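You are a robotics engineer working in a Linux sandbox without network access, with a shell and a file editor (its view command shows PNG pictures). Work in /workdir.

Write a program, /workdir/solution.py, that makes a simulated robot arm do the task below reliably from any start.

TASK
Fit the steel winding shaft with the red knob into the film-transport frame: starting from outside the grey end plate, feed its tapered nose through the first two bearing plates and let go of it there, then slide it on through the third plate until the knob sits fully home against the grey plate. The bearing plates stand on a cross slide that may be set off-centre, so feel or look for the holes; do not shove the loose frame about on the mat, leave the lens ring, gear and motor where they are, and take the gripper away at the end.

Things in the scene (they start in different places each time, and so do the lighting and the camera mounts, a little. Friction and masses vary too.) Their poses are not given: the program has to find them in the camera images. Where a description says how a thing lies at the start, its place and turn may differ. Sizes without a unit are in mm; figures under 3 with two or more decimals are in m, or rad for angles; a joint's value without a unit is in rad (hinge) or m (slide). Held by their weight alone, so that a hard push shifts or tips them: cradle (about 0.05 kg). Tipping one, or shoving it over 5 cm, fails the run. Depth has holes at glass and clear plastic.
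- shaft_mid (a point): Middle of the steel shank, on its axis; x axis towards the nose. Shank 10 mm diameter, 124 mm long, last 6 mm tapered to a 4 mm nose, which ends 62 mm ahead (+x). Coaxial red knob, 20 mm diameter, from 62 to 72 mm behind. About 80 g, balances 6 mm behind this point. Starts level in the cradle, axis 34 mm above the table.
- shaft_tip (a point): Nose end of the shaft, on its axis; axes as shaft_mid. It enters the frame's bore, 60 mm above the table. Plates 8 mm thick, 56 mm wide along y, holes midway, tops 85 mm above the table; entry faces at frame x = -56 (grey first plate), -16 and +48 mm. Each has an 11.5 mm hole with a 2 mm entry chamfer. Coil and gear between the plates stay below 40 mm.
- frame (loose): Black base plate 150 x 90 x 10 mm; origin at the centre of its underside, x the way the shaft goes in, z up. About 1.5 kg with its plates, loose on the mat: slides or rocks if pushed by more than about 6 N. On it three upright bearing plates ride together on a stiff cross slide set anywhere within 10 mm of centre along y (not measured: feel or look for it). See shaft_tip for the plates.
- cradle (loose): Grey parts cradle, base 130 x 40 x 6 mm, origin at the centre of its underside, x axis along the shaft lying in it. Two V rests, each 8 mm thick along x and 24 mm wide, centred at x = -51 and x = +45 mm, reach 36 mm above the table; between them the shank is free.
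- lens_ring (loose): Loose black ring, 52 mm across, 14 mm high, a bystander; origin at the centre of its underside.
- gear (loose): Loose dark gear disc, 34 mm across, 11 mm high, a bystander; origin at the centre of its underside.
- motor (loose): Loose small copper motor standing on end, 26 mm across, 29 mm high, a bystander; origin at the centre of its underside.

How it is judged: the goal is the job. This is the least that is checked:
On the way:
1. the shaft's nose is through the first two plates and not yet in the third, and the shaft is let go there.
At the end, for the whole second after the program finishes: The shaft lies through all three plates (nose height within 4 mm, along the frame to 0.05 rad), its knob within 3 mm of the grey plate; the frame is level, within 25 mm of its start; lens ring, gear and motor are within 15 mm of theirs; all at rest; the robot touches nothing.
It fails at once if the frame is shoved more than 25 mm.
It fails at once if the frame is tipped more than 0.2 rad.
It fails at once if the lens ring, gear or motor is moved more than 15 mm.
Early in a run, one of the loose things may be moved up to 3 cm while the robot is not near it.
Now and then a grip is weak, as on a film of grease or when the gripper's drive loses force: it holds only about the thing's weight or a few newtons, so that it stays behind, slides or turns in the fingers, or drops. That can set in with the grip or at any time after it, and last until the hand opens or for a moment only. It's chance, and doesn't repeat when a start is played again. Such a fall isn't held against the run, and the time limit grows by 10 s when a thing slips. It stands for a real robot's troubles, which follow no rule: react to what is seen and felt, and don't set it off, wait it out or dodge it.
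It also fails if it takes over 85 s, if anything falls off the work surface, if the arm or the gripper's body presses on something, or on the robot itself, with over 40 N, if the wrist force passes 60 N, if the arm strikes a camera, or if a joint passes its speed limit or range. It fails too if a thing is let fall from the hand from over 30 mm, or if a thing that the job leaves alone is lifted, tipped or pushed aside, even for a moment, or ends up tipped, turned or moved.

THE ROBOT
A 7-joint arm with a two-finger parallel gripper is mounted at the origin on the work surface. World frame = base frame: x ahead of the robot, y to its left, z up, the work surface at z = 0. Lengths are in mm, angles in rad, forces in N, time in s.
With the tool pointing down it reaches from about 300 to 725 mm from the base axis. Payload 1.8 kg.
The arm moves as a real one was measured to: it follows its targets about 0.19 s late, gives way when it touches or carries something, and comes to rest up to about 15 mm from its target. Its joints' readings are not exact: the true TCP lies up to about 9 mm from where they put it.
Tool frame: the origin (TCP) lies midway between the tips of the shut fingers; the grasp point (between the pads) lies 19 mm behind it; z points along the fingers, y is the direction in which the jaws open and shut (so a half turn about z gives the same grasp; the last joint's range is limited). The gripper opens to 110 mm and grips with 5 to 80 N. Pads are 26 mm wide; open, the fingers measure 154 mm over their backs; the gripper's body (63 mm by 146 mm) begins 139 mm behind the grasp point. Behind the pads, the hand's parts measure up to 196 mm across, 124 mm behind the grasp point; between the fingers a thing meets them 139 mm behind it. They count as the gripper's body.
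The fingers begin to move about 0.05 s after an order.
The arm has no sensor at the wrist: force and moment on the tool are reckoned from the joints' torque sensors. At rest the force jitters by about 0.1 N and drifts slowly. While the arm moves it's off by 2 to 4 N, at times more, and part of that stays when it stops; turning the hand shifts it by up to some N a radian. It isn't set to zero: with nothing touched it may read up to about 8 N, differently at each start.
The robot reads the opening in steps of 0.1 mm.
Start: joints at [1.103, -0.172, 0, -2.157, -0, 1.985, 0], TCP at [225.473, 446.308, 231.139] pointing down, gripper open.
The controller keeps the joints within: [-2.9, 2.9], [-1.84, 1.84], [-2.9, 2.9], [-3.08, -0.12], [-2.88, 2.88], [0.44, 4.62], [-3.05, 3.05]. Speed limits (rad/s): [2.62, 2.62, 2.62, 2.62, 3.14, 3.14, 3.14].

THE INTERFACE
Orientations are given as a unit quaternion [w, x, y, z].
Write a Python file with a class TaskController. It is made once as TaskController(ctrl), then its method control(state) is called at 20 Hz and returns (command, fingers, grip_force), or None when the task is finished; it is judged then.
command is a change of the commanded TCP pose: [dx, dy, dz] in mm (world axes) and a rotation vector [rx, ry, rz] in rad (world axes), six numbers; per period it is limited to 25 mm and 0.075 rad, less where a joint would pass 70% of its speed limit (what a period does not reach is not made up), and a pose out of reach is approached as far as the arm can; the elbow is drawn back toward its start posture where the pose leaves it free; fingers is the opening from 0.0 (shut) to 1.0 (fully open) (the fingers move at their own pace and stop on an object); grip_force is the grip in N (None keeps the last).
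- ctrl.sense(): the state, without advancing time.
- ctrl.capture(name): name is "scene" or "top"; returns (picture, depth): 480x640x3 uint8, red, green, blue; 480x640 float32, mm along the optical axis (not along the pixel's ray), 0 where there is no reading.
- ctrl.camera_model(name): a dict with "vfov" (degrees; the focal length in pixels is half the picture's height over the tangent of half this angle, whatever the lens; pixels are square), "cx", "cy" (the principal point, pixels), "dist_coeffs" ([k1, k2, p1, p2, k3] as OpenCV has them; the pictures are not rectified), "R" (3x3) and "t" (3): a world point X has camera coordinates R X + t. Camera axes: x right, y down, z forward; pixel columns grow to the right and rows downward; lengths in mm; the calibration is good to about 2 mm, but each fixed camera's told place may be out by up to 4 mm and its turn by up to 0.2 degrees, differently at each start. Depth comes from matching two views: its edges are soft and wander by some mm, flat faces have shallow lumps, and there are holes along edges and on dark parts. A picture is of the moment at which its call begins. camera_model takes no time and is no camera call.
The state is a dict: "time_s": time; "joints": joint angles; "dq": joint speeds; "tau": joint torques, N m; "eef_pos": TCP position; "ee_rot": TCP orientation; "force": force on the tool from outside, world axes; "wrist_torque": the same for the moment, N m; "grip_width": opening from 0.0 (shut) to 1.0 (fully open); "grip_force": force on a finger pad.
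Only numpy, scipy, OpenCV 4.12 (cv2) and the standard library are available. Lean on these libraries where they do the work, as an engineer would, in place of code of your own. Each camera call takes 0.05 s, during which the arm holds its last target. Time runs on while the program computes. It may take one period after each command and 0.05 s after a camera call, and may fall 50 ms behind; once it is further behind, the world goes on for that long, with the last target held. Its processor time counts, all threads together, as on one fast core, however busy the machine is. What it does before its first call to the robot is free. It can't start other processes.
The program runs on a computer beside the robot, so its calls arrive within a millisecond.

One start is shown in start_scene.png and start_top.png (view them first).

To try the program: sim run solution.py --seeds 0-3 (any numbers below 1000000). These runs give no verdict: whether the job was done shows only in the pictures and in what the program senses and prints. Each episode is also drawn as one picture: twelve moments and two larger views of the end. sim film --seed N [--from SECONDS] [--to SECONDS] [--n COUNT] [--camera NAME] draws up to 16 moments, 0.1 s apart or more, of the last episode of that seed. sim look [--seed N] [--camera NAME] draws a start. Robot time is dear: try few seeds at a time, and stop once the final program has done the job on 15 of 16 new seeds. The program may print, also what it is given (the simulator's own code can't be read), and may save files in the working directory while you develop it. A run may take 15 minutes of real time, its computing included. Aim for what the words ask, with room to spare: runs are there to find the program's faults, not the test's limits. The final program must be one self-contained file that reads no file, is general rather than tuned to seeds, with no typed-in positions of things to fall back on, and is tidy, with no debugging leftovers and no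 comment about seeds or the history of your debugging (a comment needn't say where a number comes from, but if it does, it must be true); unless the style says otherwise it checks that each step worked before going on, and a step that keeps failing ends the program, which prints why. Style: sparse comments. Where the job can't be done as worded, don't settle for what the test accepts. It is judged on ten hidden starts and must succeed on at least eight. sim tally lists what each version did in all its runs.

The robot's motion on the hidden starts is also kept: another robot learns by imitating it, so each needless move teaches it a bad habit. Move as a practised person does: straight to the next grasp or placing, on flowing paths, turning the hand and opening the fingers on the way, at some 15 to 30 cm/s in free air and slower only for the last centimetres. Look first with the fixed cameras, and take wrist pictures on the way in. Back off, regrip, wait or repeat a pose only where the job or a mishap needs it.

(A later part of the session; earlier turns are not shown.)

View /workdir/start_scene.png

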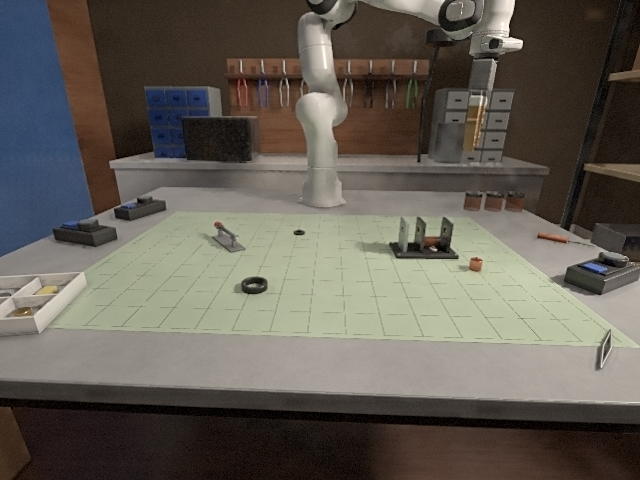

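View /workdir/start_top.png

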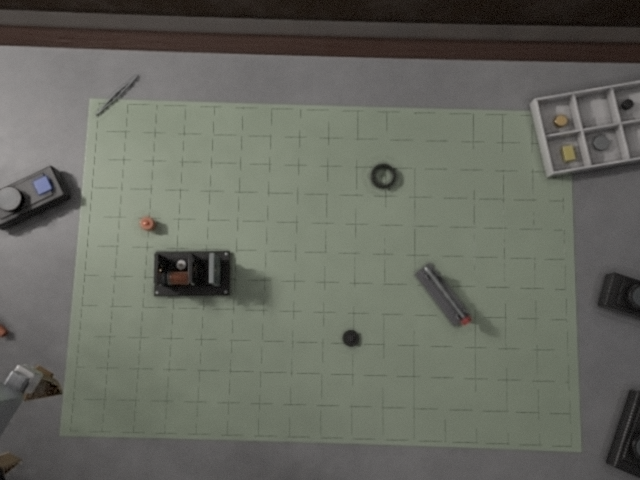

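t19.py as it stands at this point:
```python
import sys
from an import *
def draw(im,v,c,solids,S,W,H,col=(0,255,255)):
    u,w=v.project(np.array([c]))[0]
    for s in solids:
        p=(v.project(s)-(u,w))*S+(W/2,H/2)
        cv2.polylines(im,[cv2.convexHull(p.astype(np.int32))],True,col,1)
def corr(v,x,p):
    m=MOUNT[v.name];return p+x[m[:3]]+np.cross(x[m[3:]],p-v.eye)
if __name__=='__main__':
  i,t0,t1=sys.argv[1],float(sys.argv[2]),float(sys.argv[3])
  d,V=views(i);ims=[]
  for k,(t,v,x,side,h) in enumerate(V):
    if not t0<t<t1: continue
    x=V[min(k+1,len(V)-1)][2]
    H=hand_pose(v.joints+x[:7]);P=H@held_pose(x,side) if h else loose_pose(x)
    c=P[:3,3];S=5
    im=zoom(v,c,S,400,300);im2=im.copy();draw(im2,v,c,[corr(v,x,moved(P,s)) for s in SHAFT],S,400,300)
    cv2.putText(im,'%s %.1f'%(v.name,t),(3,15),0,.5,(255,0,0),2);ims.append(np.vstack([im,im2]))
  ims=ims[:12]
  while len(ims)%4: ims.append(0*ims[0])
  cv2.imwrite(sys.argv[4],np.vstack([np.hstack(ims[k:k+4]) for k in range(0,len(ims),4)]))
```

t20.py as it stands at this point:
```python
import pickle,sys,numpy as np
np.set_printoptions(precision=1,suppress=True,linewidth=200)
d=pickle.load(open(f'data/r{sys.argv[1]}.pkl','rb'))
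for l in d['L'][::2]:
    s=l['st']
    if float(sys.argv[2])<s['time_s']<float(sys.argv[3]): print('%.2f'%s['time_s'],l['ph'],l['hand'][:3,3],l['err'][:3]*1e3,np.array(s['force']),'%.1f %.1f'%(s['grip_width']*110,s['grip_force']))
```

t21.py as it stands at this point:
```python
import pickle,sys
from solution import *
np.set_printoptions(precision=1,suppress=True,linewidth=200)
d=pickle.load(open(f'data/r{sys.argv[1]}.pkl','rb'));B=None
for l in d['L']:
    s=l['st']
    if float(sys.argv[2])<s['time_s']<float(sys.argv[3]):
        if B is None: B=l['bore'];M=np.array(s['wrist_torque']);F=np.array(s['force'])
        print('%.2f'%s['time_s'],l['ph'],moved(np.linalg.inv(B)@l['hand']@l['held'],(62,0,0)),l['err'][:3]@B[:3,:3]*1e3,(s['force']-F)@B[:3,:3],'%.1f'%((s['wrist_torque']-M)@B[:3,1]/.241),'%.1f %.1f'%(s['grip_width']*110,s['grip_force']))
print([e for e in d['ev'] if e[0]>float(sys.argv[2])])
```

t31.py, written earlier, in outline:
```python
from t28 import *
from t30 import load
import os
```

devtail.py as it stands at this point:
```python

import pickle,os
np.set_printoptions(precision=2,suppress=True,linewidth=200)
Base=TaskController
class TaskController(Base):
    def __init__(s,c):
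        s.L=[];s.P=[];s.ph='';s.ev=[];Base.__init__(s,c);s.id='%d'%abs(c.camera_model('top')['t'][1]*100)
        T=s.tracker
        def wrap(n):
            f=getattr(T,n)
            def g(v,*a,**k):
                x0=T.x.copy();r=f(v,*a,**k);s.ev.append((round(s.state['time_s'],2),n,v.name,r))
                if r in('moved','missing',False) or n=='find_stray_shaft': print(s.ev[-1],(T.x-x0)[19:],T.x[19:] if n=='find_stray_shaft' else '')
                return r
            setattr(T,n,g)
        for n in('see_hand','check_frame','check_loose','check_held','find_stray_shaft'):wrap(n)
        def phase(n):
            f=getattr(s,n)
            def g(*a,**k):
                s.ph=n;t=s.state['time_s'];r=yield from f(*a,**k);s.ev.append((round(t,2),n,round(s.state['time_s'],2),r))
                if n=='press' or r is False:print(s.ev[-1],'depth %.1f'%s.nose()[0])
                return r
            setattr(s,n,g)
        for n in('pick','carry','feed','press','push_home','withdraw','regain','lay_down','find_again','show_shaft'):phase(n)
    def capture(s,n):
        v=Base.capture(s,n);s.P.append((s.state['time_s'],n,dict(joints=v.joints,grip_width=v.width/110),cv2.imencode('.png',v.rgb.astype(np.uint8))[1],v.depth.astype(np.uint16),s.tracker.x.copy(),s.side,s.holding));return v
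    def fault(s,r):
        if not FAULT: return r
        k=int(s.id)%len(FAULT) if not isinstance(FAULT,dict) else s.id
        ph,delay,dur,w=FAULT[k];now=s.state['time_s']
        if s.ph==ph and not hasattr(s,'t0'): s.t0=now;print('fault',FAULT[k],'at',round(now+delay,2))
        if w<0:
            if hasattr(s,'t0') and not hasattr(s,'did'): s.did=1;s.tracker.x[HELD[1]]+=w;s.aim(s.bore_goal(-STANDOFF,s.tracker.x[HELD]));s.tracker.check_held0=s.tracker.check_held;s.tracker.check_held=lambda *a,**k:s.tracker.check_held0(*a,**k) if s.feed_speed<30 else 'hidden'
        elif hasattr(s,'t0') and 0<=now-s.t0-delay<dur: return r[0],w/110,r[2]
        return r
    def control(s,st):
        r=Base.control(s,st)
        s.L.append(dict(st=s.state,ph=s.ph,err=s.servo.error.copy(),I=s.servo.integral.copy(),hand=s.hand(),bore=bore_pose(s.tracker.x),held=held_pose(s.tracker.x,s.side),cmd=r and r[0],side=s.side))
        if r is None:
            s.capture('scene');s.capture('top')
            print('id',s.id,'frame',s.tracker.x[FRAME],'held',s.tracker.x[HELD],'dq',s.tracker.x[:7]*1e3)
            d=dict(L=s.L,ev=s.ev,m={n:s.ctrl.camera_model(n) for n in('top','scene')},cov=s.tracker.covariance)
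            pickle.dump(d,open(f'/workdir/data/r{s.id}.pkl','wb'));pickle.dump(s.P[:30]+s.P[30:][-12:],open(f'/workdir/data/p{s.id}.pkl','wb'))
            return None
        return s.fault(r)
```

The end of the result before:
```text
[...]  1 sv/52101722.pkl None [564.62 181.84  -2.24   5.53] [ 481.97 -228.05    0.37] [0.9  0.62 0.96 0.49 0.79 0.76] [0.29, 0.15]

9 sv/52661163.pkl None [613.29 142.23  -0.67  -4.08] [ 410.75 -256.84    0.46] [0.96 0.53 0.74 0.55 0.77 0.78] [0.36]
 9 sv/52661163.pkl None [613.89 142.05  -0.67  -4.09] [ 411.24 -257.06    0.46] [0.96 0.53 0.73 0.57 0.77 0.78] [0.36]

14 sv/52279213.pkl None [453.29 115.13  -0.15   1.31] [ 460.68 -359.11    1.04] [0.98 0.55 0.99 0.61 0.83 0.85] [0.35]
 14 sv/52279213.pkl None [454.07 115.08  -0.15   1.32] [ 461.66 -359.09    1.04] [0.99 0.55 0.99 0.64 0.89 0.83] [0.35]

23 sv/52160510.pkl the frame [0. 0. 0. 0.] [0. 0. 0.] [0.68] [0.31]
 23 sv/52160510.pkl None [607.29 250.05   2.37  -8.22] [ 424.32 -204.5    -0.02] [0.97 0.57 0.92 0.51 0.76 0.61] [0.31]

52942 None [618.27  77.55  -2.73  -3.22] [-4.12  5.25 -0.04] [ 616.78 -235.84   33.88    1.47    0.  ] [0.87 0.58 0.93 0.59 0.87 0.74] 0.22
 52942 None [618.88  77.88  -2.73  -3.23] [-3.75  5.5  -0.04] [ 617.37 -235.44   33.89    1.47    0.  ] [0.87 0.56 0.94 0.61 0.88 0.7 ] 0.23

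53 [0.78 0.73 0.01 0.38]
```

```bash
cd /workdir && md5sum solution.py; sim run solution.py --seeds 400-403 | grep -v -e drawn -e printed; sim tally | tail -1
```

```text
38a27a97853f63ed36814da8c2d3dee7  solution.py
seed 400: ran (18.47 s, 0.12 s of it while the program computed)
  peaks (forces smoothed over 0.04 s; joint_speed as a share of its limit): {'wrist_N': 3.12, 'joint_speed': 0.27}
    Done: the knob was felt to meet the grey plate.
seed 401: ran (17.78 s, 0.13 s of it while the program computed)
  peaks (forces smoothed over 0.04 s; joint_speed as a share of its limit): {'wrist_N': 3.51, 'joint_speed': 0.41}
    Done: the knob was felt to meet the grey plate.
seed 402: ran (47.99 s, 0.39 s of it while the program computed)
  peaks (forces smoothed over 0.04 s; joint_speed as a share of its limit): {'wrist_N': 4.51, 'joint_speed': 0.37}
    Done: the knob was felt to meet the grey plate.
seed 403: ran (18.31 s, 0.11 s of it while the program computed)
  peaks (forces smoothed over 0.04 s; joint_speed as a share of its limit): {'wrist_N': 4.91, 'joint_speed': 0.32}
    Done: the knob was felt to meet the grey plate.
4 run
version 23, solution.py as it stands: 4 runs, on seeds 400-403; peak wrist force 5 N, highest fall 12 mm, largest shift of a thing to be left alone 7 mm
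```

```bash
cd /workdir && cp $(ls -t pics/film_*_402.png | head -1) z1.png; sim film --seed 402 --from 4.5 --to 19.5 --n 16 --camera scene; cp $(ls -t pics/part_*_402.png | head -1) z.png
```

View /workdir/z1.png

View /workdir/z.png

```text
picture: /workdir/pics/part_2_402.png
```

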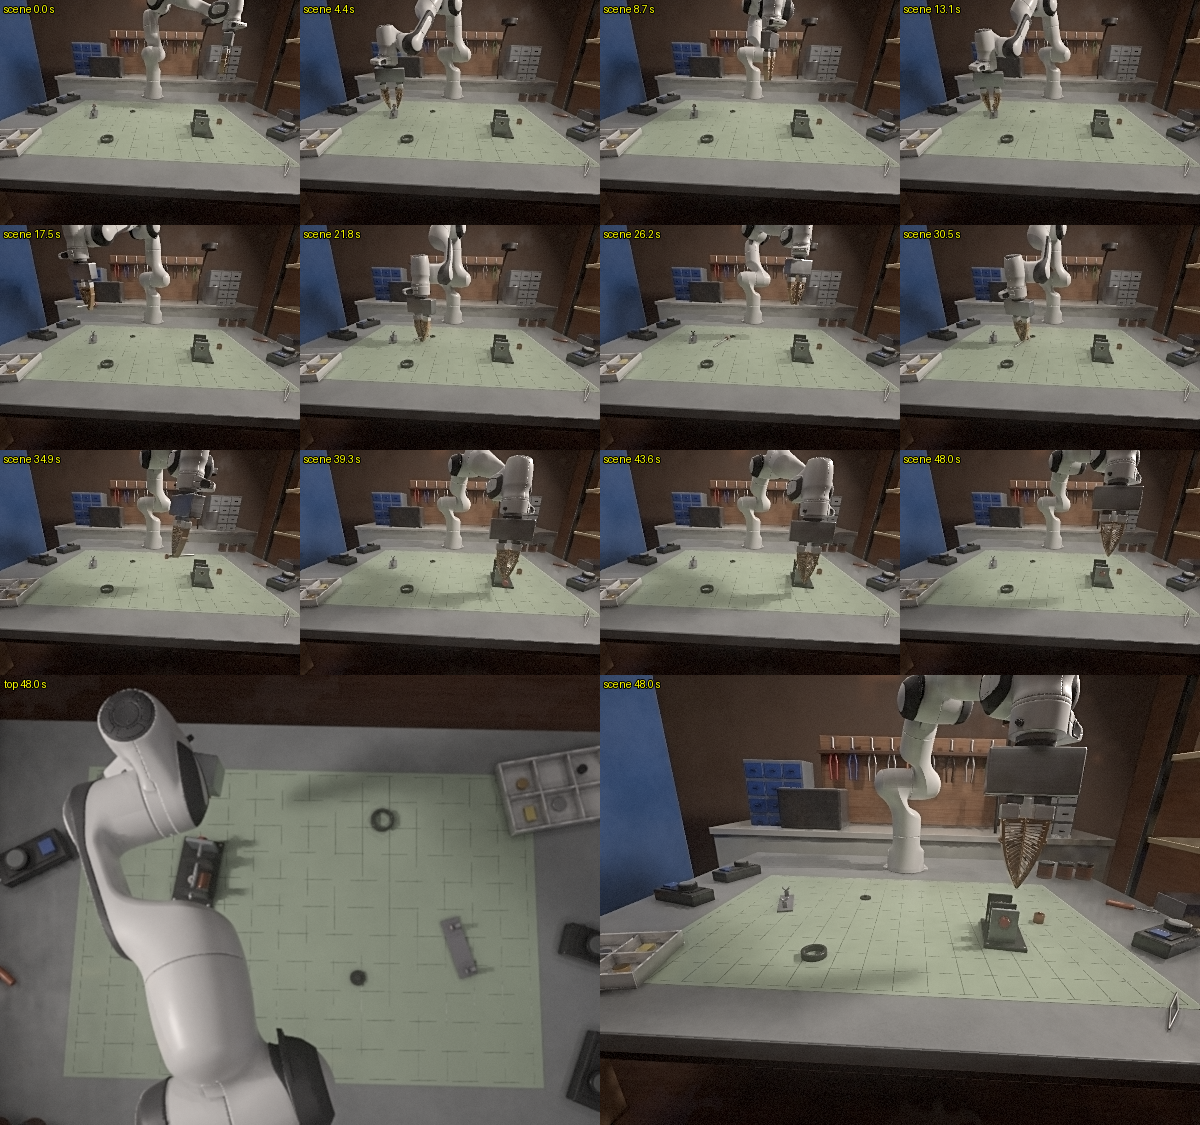

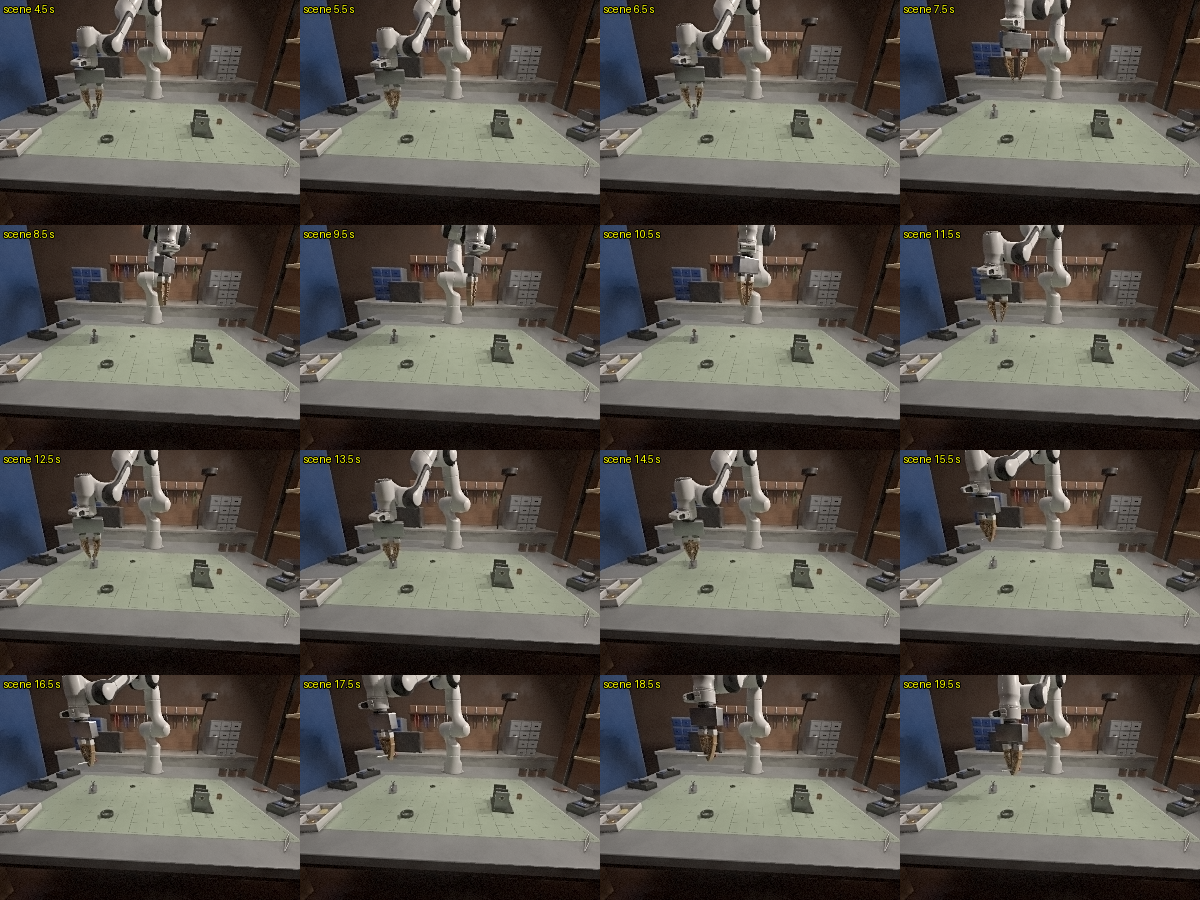

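```bash
cd /workdir && python3 - <<'E'
s=open('devtail.py').read()
s=s.replace("        r=Base.control(s,st)\n","        if FAULT and FAULT[0][3]==11 and hasattr(s,'t0') and st['time_s']-s.t0<FAULT[0][2]+.1: st=dict(st,grip_width=s.known_grip[0]/110,grip_force=40.)\n        r=Base.control(s,st)\n")
s=s.replace("'find_stray_shaft'):wrap","'find_stray_shaft','stayed_behind'):wrap").replace("or n=='find_stray_shaft':","or n in('find_stray_shaft','stayed_behind'):").replace("T.x[19:] if n==","(T.x[19:],T.grasp_at) if n==")
open('devtail.py','w').write(s)
E
(cat solution.py; echo "FAULT=[('carry',0.0,0.45,11)]"; cat devtail.py) > f1.py; sim run f1.py --seeds 402
```

```text
seed 402: ran (30.91 s, 0.11 s of it while the program computed)
  peaks (forces smoothed over 0.04 s; joint_speed as a share of its limit): {'wrist_N': 7.75, 'joint_speed': 0.5}
  printed:
    fault ('carry', 0.0, 0.45, 11) at 5.66
    (8.81, 'check_held', 'scene', 'moved') [ 0.    0.    0.    0.    0.    0.    0.    0.    0.   -1.53 -2.29  0.27] 
    (9.01, 'check_held', 'scene', 'moved') [ 0.    0.    0.    0.    0.    0.    0.    0.    0.   -4.   -7.89 -0.05] 
    (9.21, 'check_held', 'scene', 'moved') [ 0.    0.    0.    0.    0.    0.    0.    0.    0.    3.12 -4.81 -0.09] 
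    (13.51, 'press', 14.36, True) depth -2.4
    (14.71, 'check_frame', 'scene', 'moved') [0.75 4.69 0.1  0.   0.   0.   0.   0.   0.   0.   0.   0.  ] 
    (17.91, 'see_hand', 'top', 0.0) [0. 0. 0. 0. 0. 0. 0. 0. 0. 0. 0. 0.] 
    (19.51, 'press', 21.16, False) depth 20.2
    (21.16, 'press', 23.96, False) depth 71.9
    (26.06, 'press', 27.21, False) depth 60.2
    (27.21, 'press', 27.81, True) depth 65.5
    Done: the knob was felt to meet the grey plate.
    id 53371 frame [600.36 244.09   3.09   6.46] held [-26.07   2.34   0.06] dq [-2.05  3.14 -1.57 -4.84 24.32 -5.54 -8.98]
seed 402 drawn, picture: /workdir/pics/film_83_402.png
1 run
```

```bash
cd /workdir && export OMP_NUM_THREADS=1; python3 t19.py 53371 6 19.5 z.png; python3 t20.py 53371 5.5 7.2;  python3 t21.py 53371 12.6 14.9 | cut -c1-110 | awk 'NR%2'; sim tally | tail -2
```

View /workdir/z.png

```text
5.56 pick [ 420.7 -331.1   16.7] [-0.3 -0.3  0.3] [ 1.  -0.8  2.4] 6.3 40.0
5.66 carry [ 420.7 -331.1   16.7] [-0.3 -0.3  0.3] [ 0.9 -0.8  2.2] 6.3 40.0
5.76 carry [ 420.7 -331.1   16.7] [-0.3 -0.3  0.3] [ 0.9 -0.7  2.2] 9.4 0.8
5.86 carry [ 420.8 -331.4   17.2] [-0.4 -0.   0.1] [ 0.5 -1.1  1.4] 10.8 0.0
5.96 carry [ 421.6 -331.9   18.8] [-1.1  0.5  0.3] [-0.  -0.5  0.5] 11.0 0.1
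6.06 carry [ 422.1 -331.9   22.5] [-1.6  0.5  1.3] [ 1.8 -1.3  0.4] 11.0 0.0
6.16 carry [ 421.3 -330.7   30. ] [-0.7 -0.5  1.8] [ 2.1 -0.6 -0.2] 11.0 0.1
6.26 carry [ 422.1 -329.4   41.9] [-0.4 -0.   1.1] [ 1.4 -0.5 -0.2] 6.4 40.0
6.36 regain [ 425.3 -325.6   56.5] [-1.8 -0.7  0.7] [ 1.8 -1.3  0.5] 5.5 27.8
6.46 regain [ 430.7 -316.5   71.7] [-1.4 -0.4 -1. ] [ 0.9 -2.   0.5] 3.7 40.1
6.56 regain [ 437.  -304.2   86. ] [-1.9 -3.4 -2. ] [2.6 0.9 1.6] 3.4 40.0
6.66 regain [ 441.3 -297.2   96.9] [-2.  -3.6 -3.1] [2.3 1.7 1.6] 3.4 40.0
6.76 regain [ 441.2 -297.5  100.7] [-0.1 -0.2 -2.5] [3.1 0.5 0.9] 3.4 40.0
6.86 regain [ 438.7 -299.5   98.7] [2.7 2.3 0.2] [ 1.8 -2.4  0.9] 3.4 40.0
7.01 regain [ 439.1 -298.2   95.7] [2.3 0.9 3.2] [ 1.5 -1.1  1.4] 3.4 40.0
7.11 show_shaft [ 441.9 -295.9   97. ] [-0.5 -1.3  1.8] [1.4 0.8 1.7] 3.4 40.0
12.61 show_shaft [-21.7   6.   46.2] [  7.9  -8.7 -25.6] [0. 0. 0.] 0.0 3.4 40.0
12.71 show_shaft [-16.2   6.8  26.8] [  2.4  -8.8 -15.2] [ 0.7 -1.1 -4.8] 0.3 3.4 40.0
12.81 show_shaft [-12.8   6.4   2.2] [-1.1 -8.   2.8] [ 1.3 -1.7 -9. ] 1.6 3.4 40.0
12.91 show_shaft [-11.9   8.1  -4.1] [-2.  -9.7  5.5] [ 1.3 -0.3 -9.3] 0.3 3.4 40.0
13.01 show_shaft [-16.2   8.8   2.8] [  2.3 -10.2  -3.7] [ 0.2  0.  -7. ] 0.3 3.4 40.0
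13.11 feed [-17.9   7.7   9.1] [  3.9  -9.1 -10.4] [-0.2 -1.2 -4.8] 0.1 3.4 40.0
13.21 feed [-16.6   7.1   7.7] [ 2.6 -8.3 -8.8] [ 0.4 -0.3 -5.3] 0.1 3.4 40.0
13.31 feed [-14.6   7.2   3.2] [ 0.7 -8.3 -3.8] [-1.1  0.2 -6.4] -0.5 3.4 40.0
13.41 feed [-13.4   6.9   1.2] [ 0.1 -7.9 -1.5] [-0.4 -0.5 -6.8] -0.2 3.4 40.0
13.51 press [-13.    6.1   1.7] [ 0.9 -7.  -1.9] [-0.8 -0.  -6.1] 0.2 3.4 40.0
13.61 press [-12.5   5.4   1.8] [ 2.1 -6.1 -2.1] [ 0.2 -0.4 -6.1] 0.4 3.4 40.0
13.71 press [-11.2   4.6   1.4] [ 2.6 -5.2 -2. ] [ 0.4 -1.  -6. ] 0.6 3.4 40.0
13.81 press [-8.4  4.8  1.9] [ 1.6 -5.4 -2.4] [-0.  -1.  -6.4] -0.2 3.4 40.0
13.91 press [-7.   5.1  2.5] [ 2.  -5.7 -2.9] [ 0.4 -0.5 -6.4] 0.3 3.4 40.0
14.01 press [-5.7  5.1  2.5] [ 2.6 -5.8 -3.1] [ 0.  -0.5 -5.9] 0.3 3.4 40.0
14.11 press [-3.5  5.3  2.3] [ 2.1 -6.  -2.7] [-0.3 -0.6 -6.4] -0.2 3.4 40.0
14.21 press [-2.6  5.2  1.9] [ 3.  -5.9 -2.6] [-1.  -0.6 -5.5] 1.1 3.4 40.0
14.31 press [-2.4  5.2  1.8] [ 4.6 -5.9 -2.8] [-1.2 -0.9 -5.4] 3.2 3.4 40.0
14.41 press [-2.3  5.3  2. ] [-2.1 -6.1 -3.4] [-1.3 -0.7 -5.9] 4.7 3.4 40.0
14.51 press [-2.1  5.5  2.5] [-2.3 -6.3 -4. ] [ 0.5 -1.3 -5.9] 1.1 3.4 40.0
14.61 press [-2.   5.5  2.5] [-2.4 -6.4 -3.9] [-0.5 -2.2 -6. ] 1.9 3.4 40.0
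14.81 regain [-2.   5.7  2.4] [-2.3 -6.6 -3.8] [-0.8 -2.  -6. ] 2.1 3.4 40.0
[(13.51, 'press', 14.36, True), (14.71, 'check_held', 'scene', 'hidden'), (14.71, 'check_frame', 'scene', 'mov
version 23, solution.py as it stands: 4 runs, on seeds 400-403; peak wrist force 5 N, highest fall 12 mm, largest shift of a thing to be left alone 7 mm
version 24, f1.py: 1 runs, on seeds 402; peak wrist force 8 N, highest fall 0 mm, largest shift of a thing to be left alone 12 mm
```

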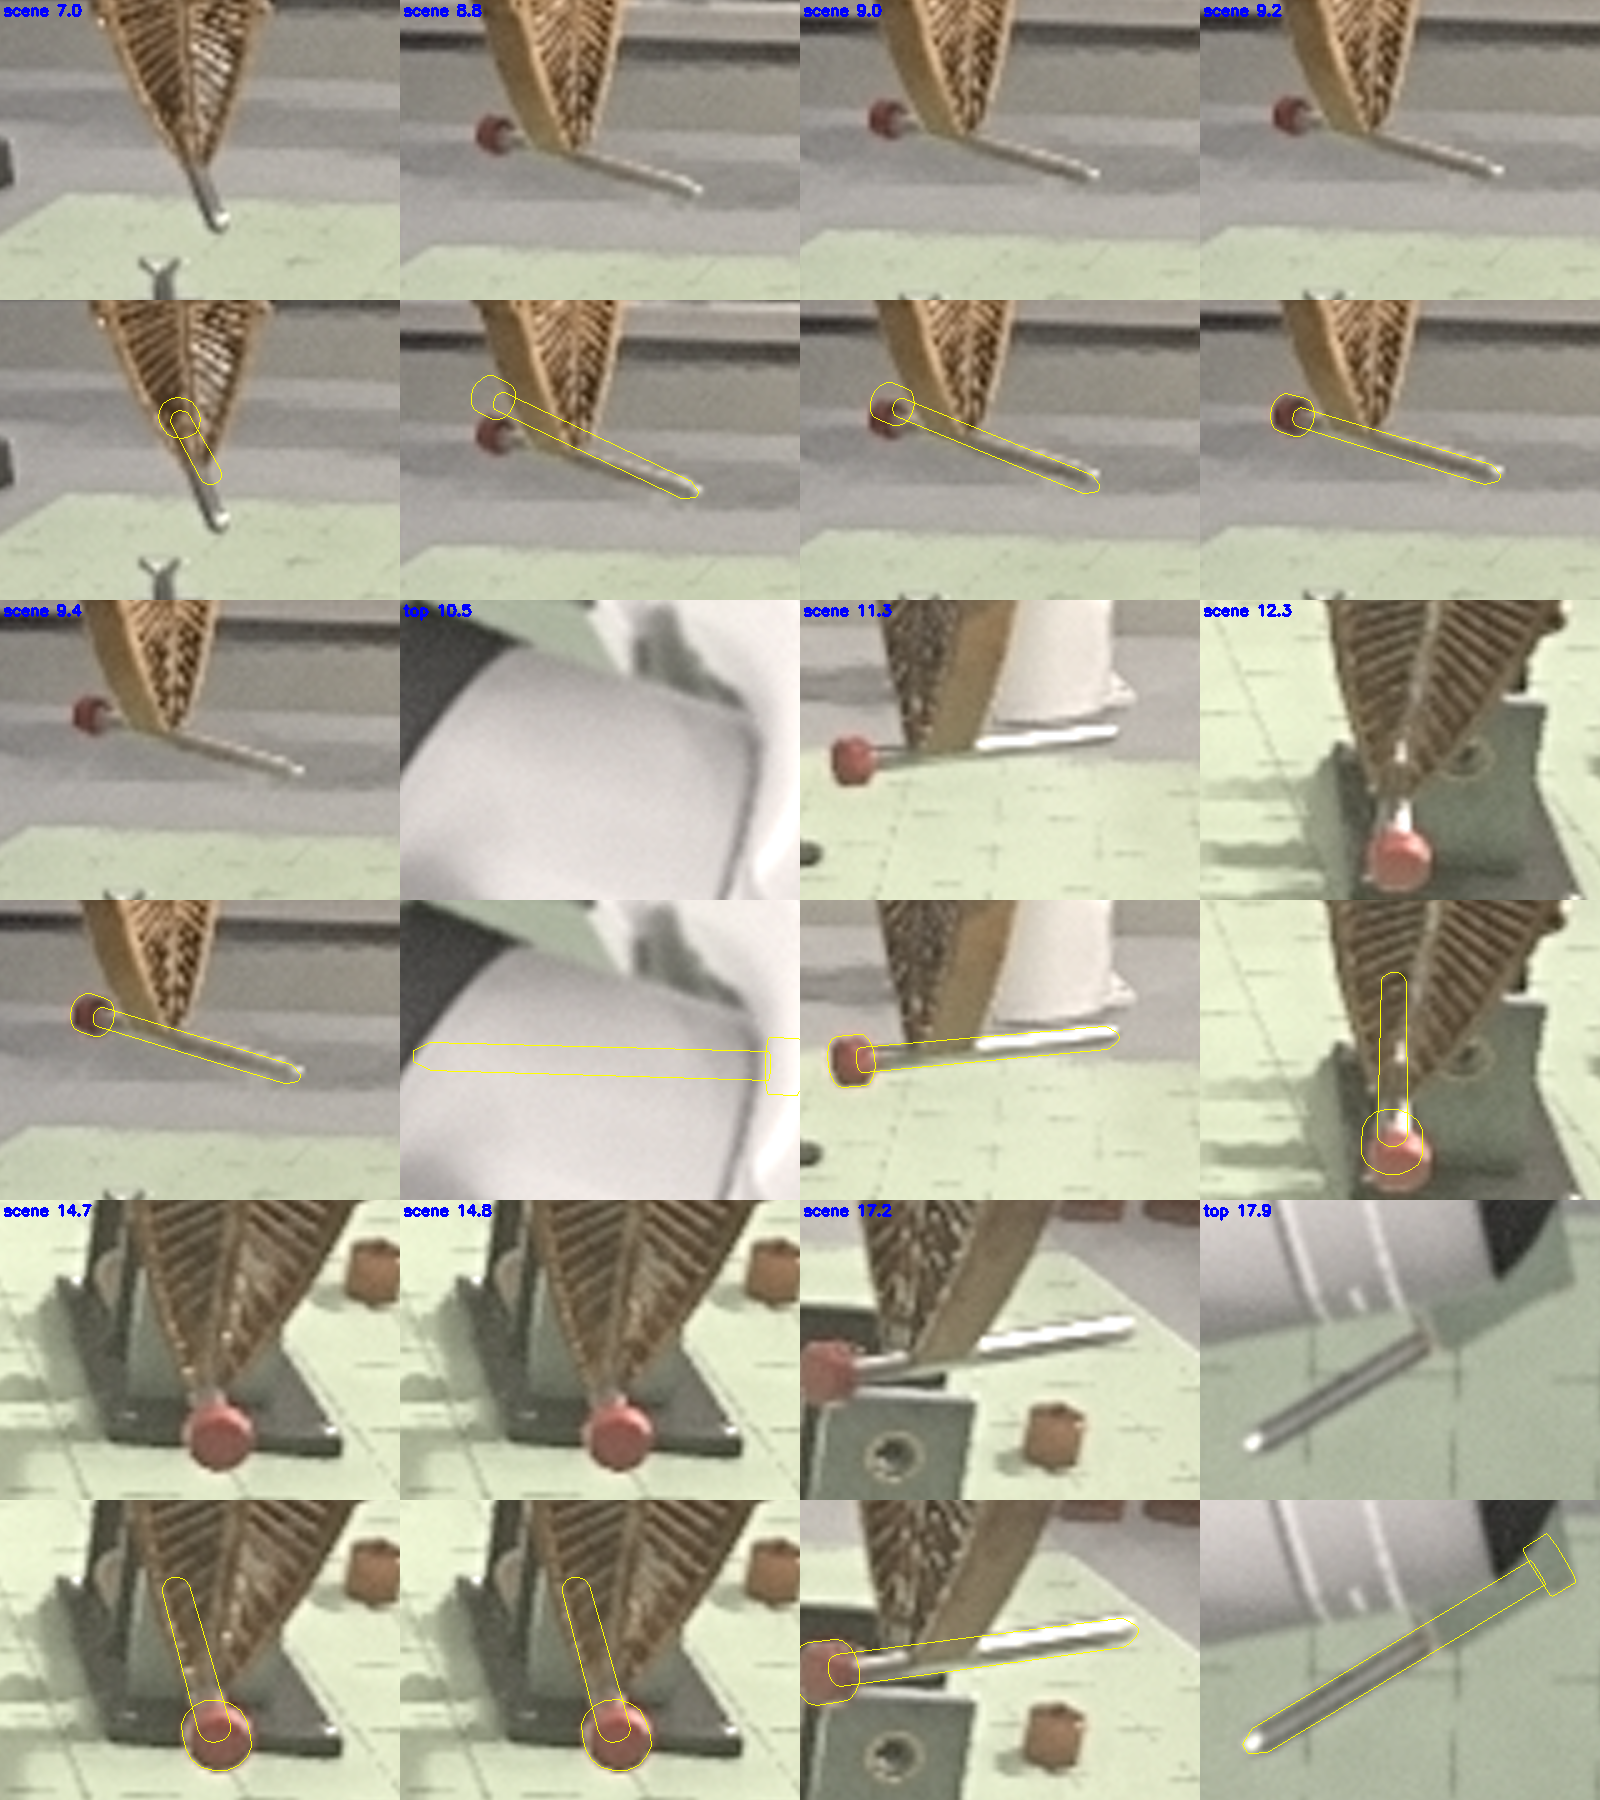

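```bash
cd /workdir && export OMP_NUM_THREADS=1; cat > t32.py <<'E'
from t31 import *
for f in sorted(glob.glob('data/r*.pkl'),key=os.path.getmtime):
    d=pickle.load(open(f,'rb'));L=d['L'];ph=[l['ph'] for l in L]
    if 'feed' not in ph: continue
    k=ph.index('feed');print(f,'strain %.0f'%wrist_strain(L[k+6]['hand']),np.array([np.linalg.norm(L[k+j]['err'][:3])*1e3 for j in range(0,10,2)]),'J4 %.2f'%L[k+6]['st']['joints'][3])
r=[]
for k,v in S:
    T=Tracker();T.survey(*v);P=loose_pose(T.x);R=v[1].redness()
    r.append((sample(R,v[1].project(moved(P,[(KNOB,0,0)]))[None]).item(),sample(R,v[1].project(moved(P,[(KNOB,y,-20) for y in(-20,0,20)]))[None]).max()))
r=np.array(r);print(np.sort(r[:,0])[:8],np.sort(r[:,1])[-4:])
E
python3 t32.py
```

```text
data/r52497.pkl strain 0 [3.24 2.91 1.38 2.34 1.38] J4 -2.93
data/r54271.pkl strain 0 [7.52 7.32 2.64 4.67 3.01] J4 -2.40
data/r54080.pkl strain 0 [1.14 0.73 0.75 0.8  1.64] J4 -1.49
data/r53853.pkl strain 0 [2.43 0.88 1.15 1.53 1.06] J4 -1.84
data/r51903.pkl strain 0 [1.11 0.95 1.32 1.34 1.54] J4 -1.96
data/r51969.pkl strain 0 [1.11 1.43 1.81 2.04 2.63] J4 -1.21
data/r53839.pkl strain 0 [2.29 1.64 0.96 0.97 0.96] J4 -2.66
data/r52256.pkl strain 0 [0.81 0.83 0.85 1.17 2.09] J4 -1.22
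data/r53436.pkl strain 0 [2.31 1.29 1.22 1.34 0.9 ] J4 -2.49
data/r52032.pkl strain 0 [1.1  0.63 0.51 1.37 1.35] J4 -1.82
data/r53723.pkl strain 0 [0.96 1.64 2.16 2.5  2.88] J4 -1.23
data/r53066.pkl strain 0 [4.3  2.51 1.52 2.01 1.08] J4 -2.46
data/r54490.pkl strain 0 [3.35 2.25 0.76 1.27 1.17] J4 -2.93
data/r51683.pkl strain 0 [2.51 1.65 0.89 0.79 0.71] J4 -2.79
data/r53828.pkl strain 0 [2.86 0.9  1.38 1.5  1.06] J4 -2.45
data/r52664.pkl strain 0 [1.03 1.23 0.7  0.56 0.83] J4 -2.10
data/r53696.pkl strain 0 [2.35 1.55 0.79 0.45 0.56] J4 -2.71
data/r55488.pkl strain 0 [2.95 1.95 0.67 1.36 1.4 ] J4 -2.81
data/r53572.pkl strain 0 [0.99 1.33 1.01 1.07 1.72] J4 -2.48
data/r53371.pkl strain 43 [14.41 12.41  9.11  8.04  7.3 ] J4 -0.73
[-0.12 -0.08 -0.05 -0.04 -0.02 -0.01 -0.01 -0.  ] [-0.05 -0.04 -0.04 -0.03]
```

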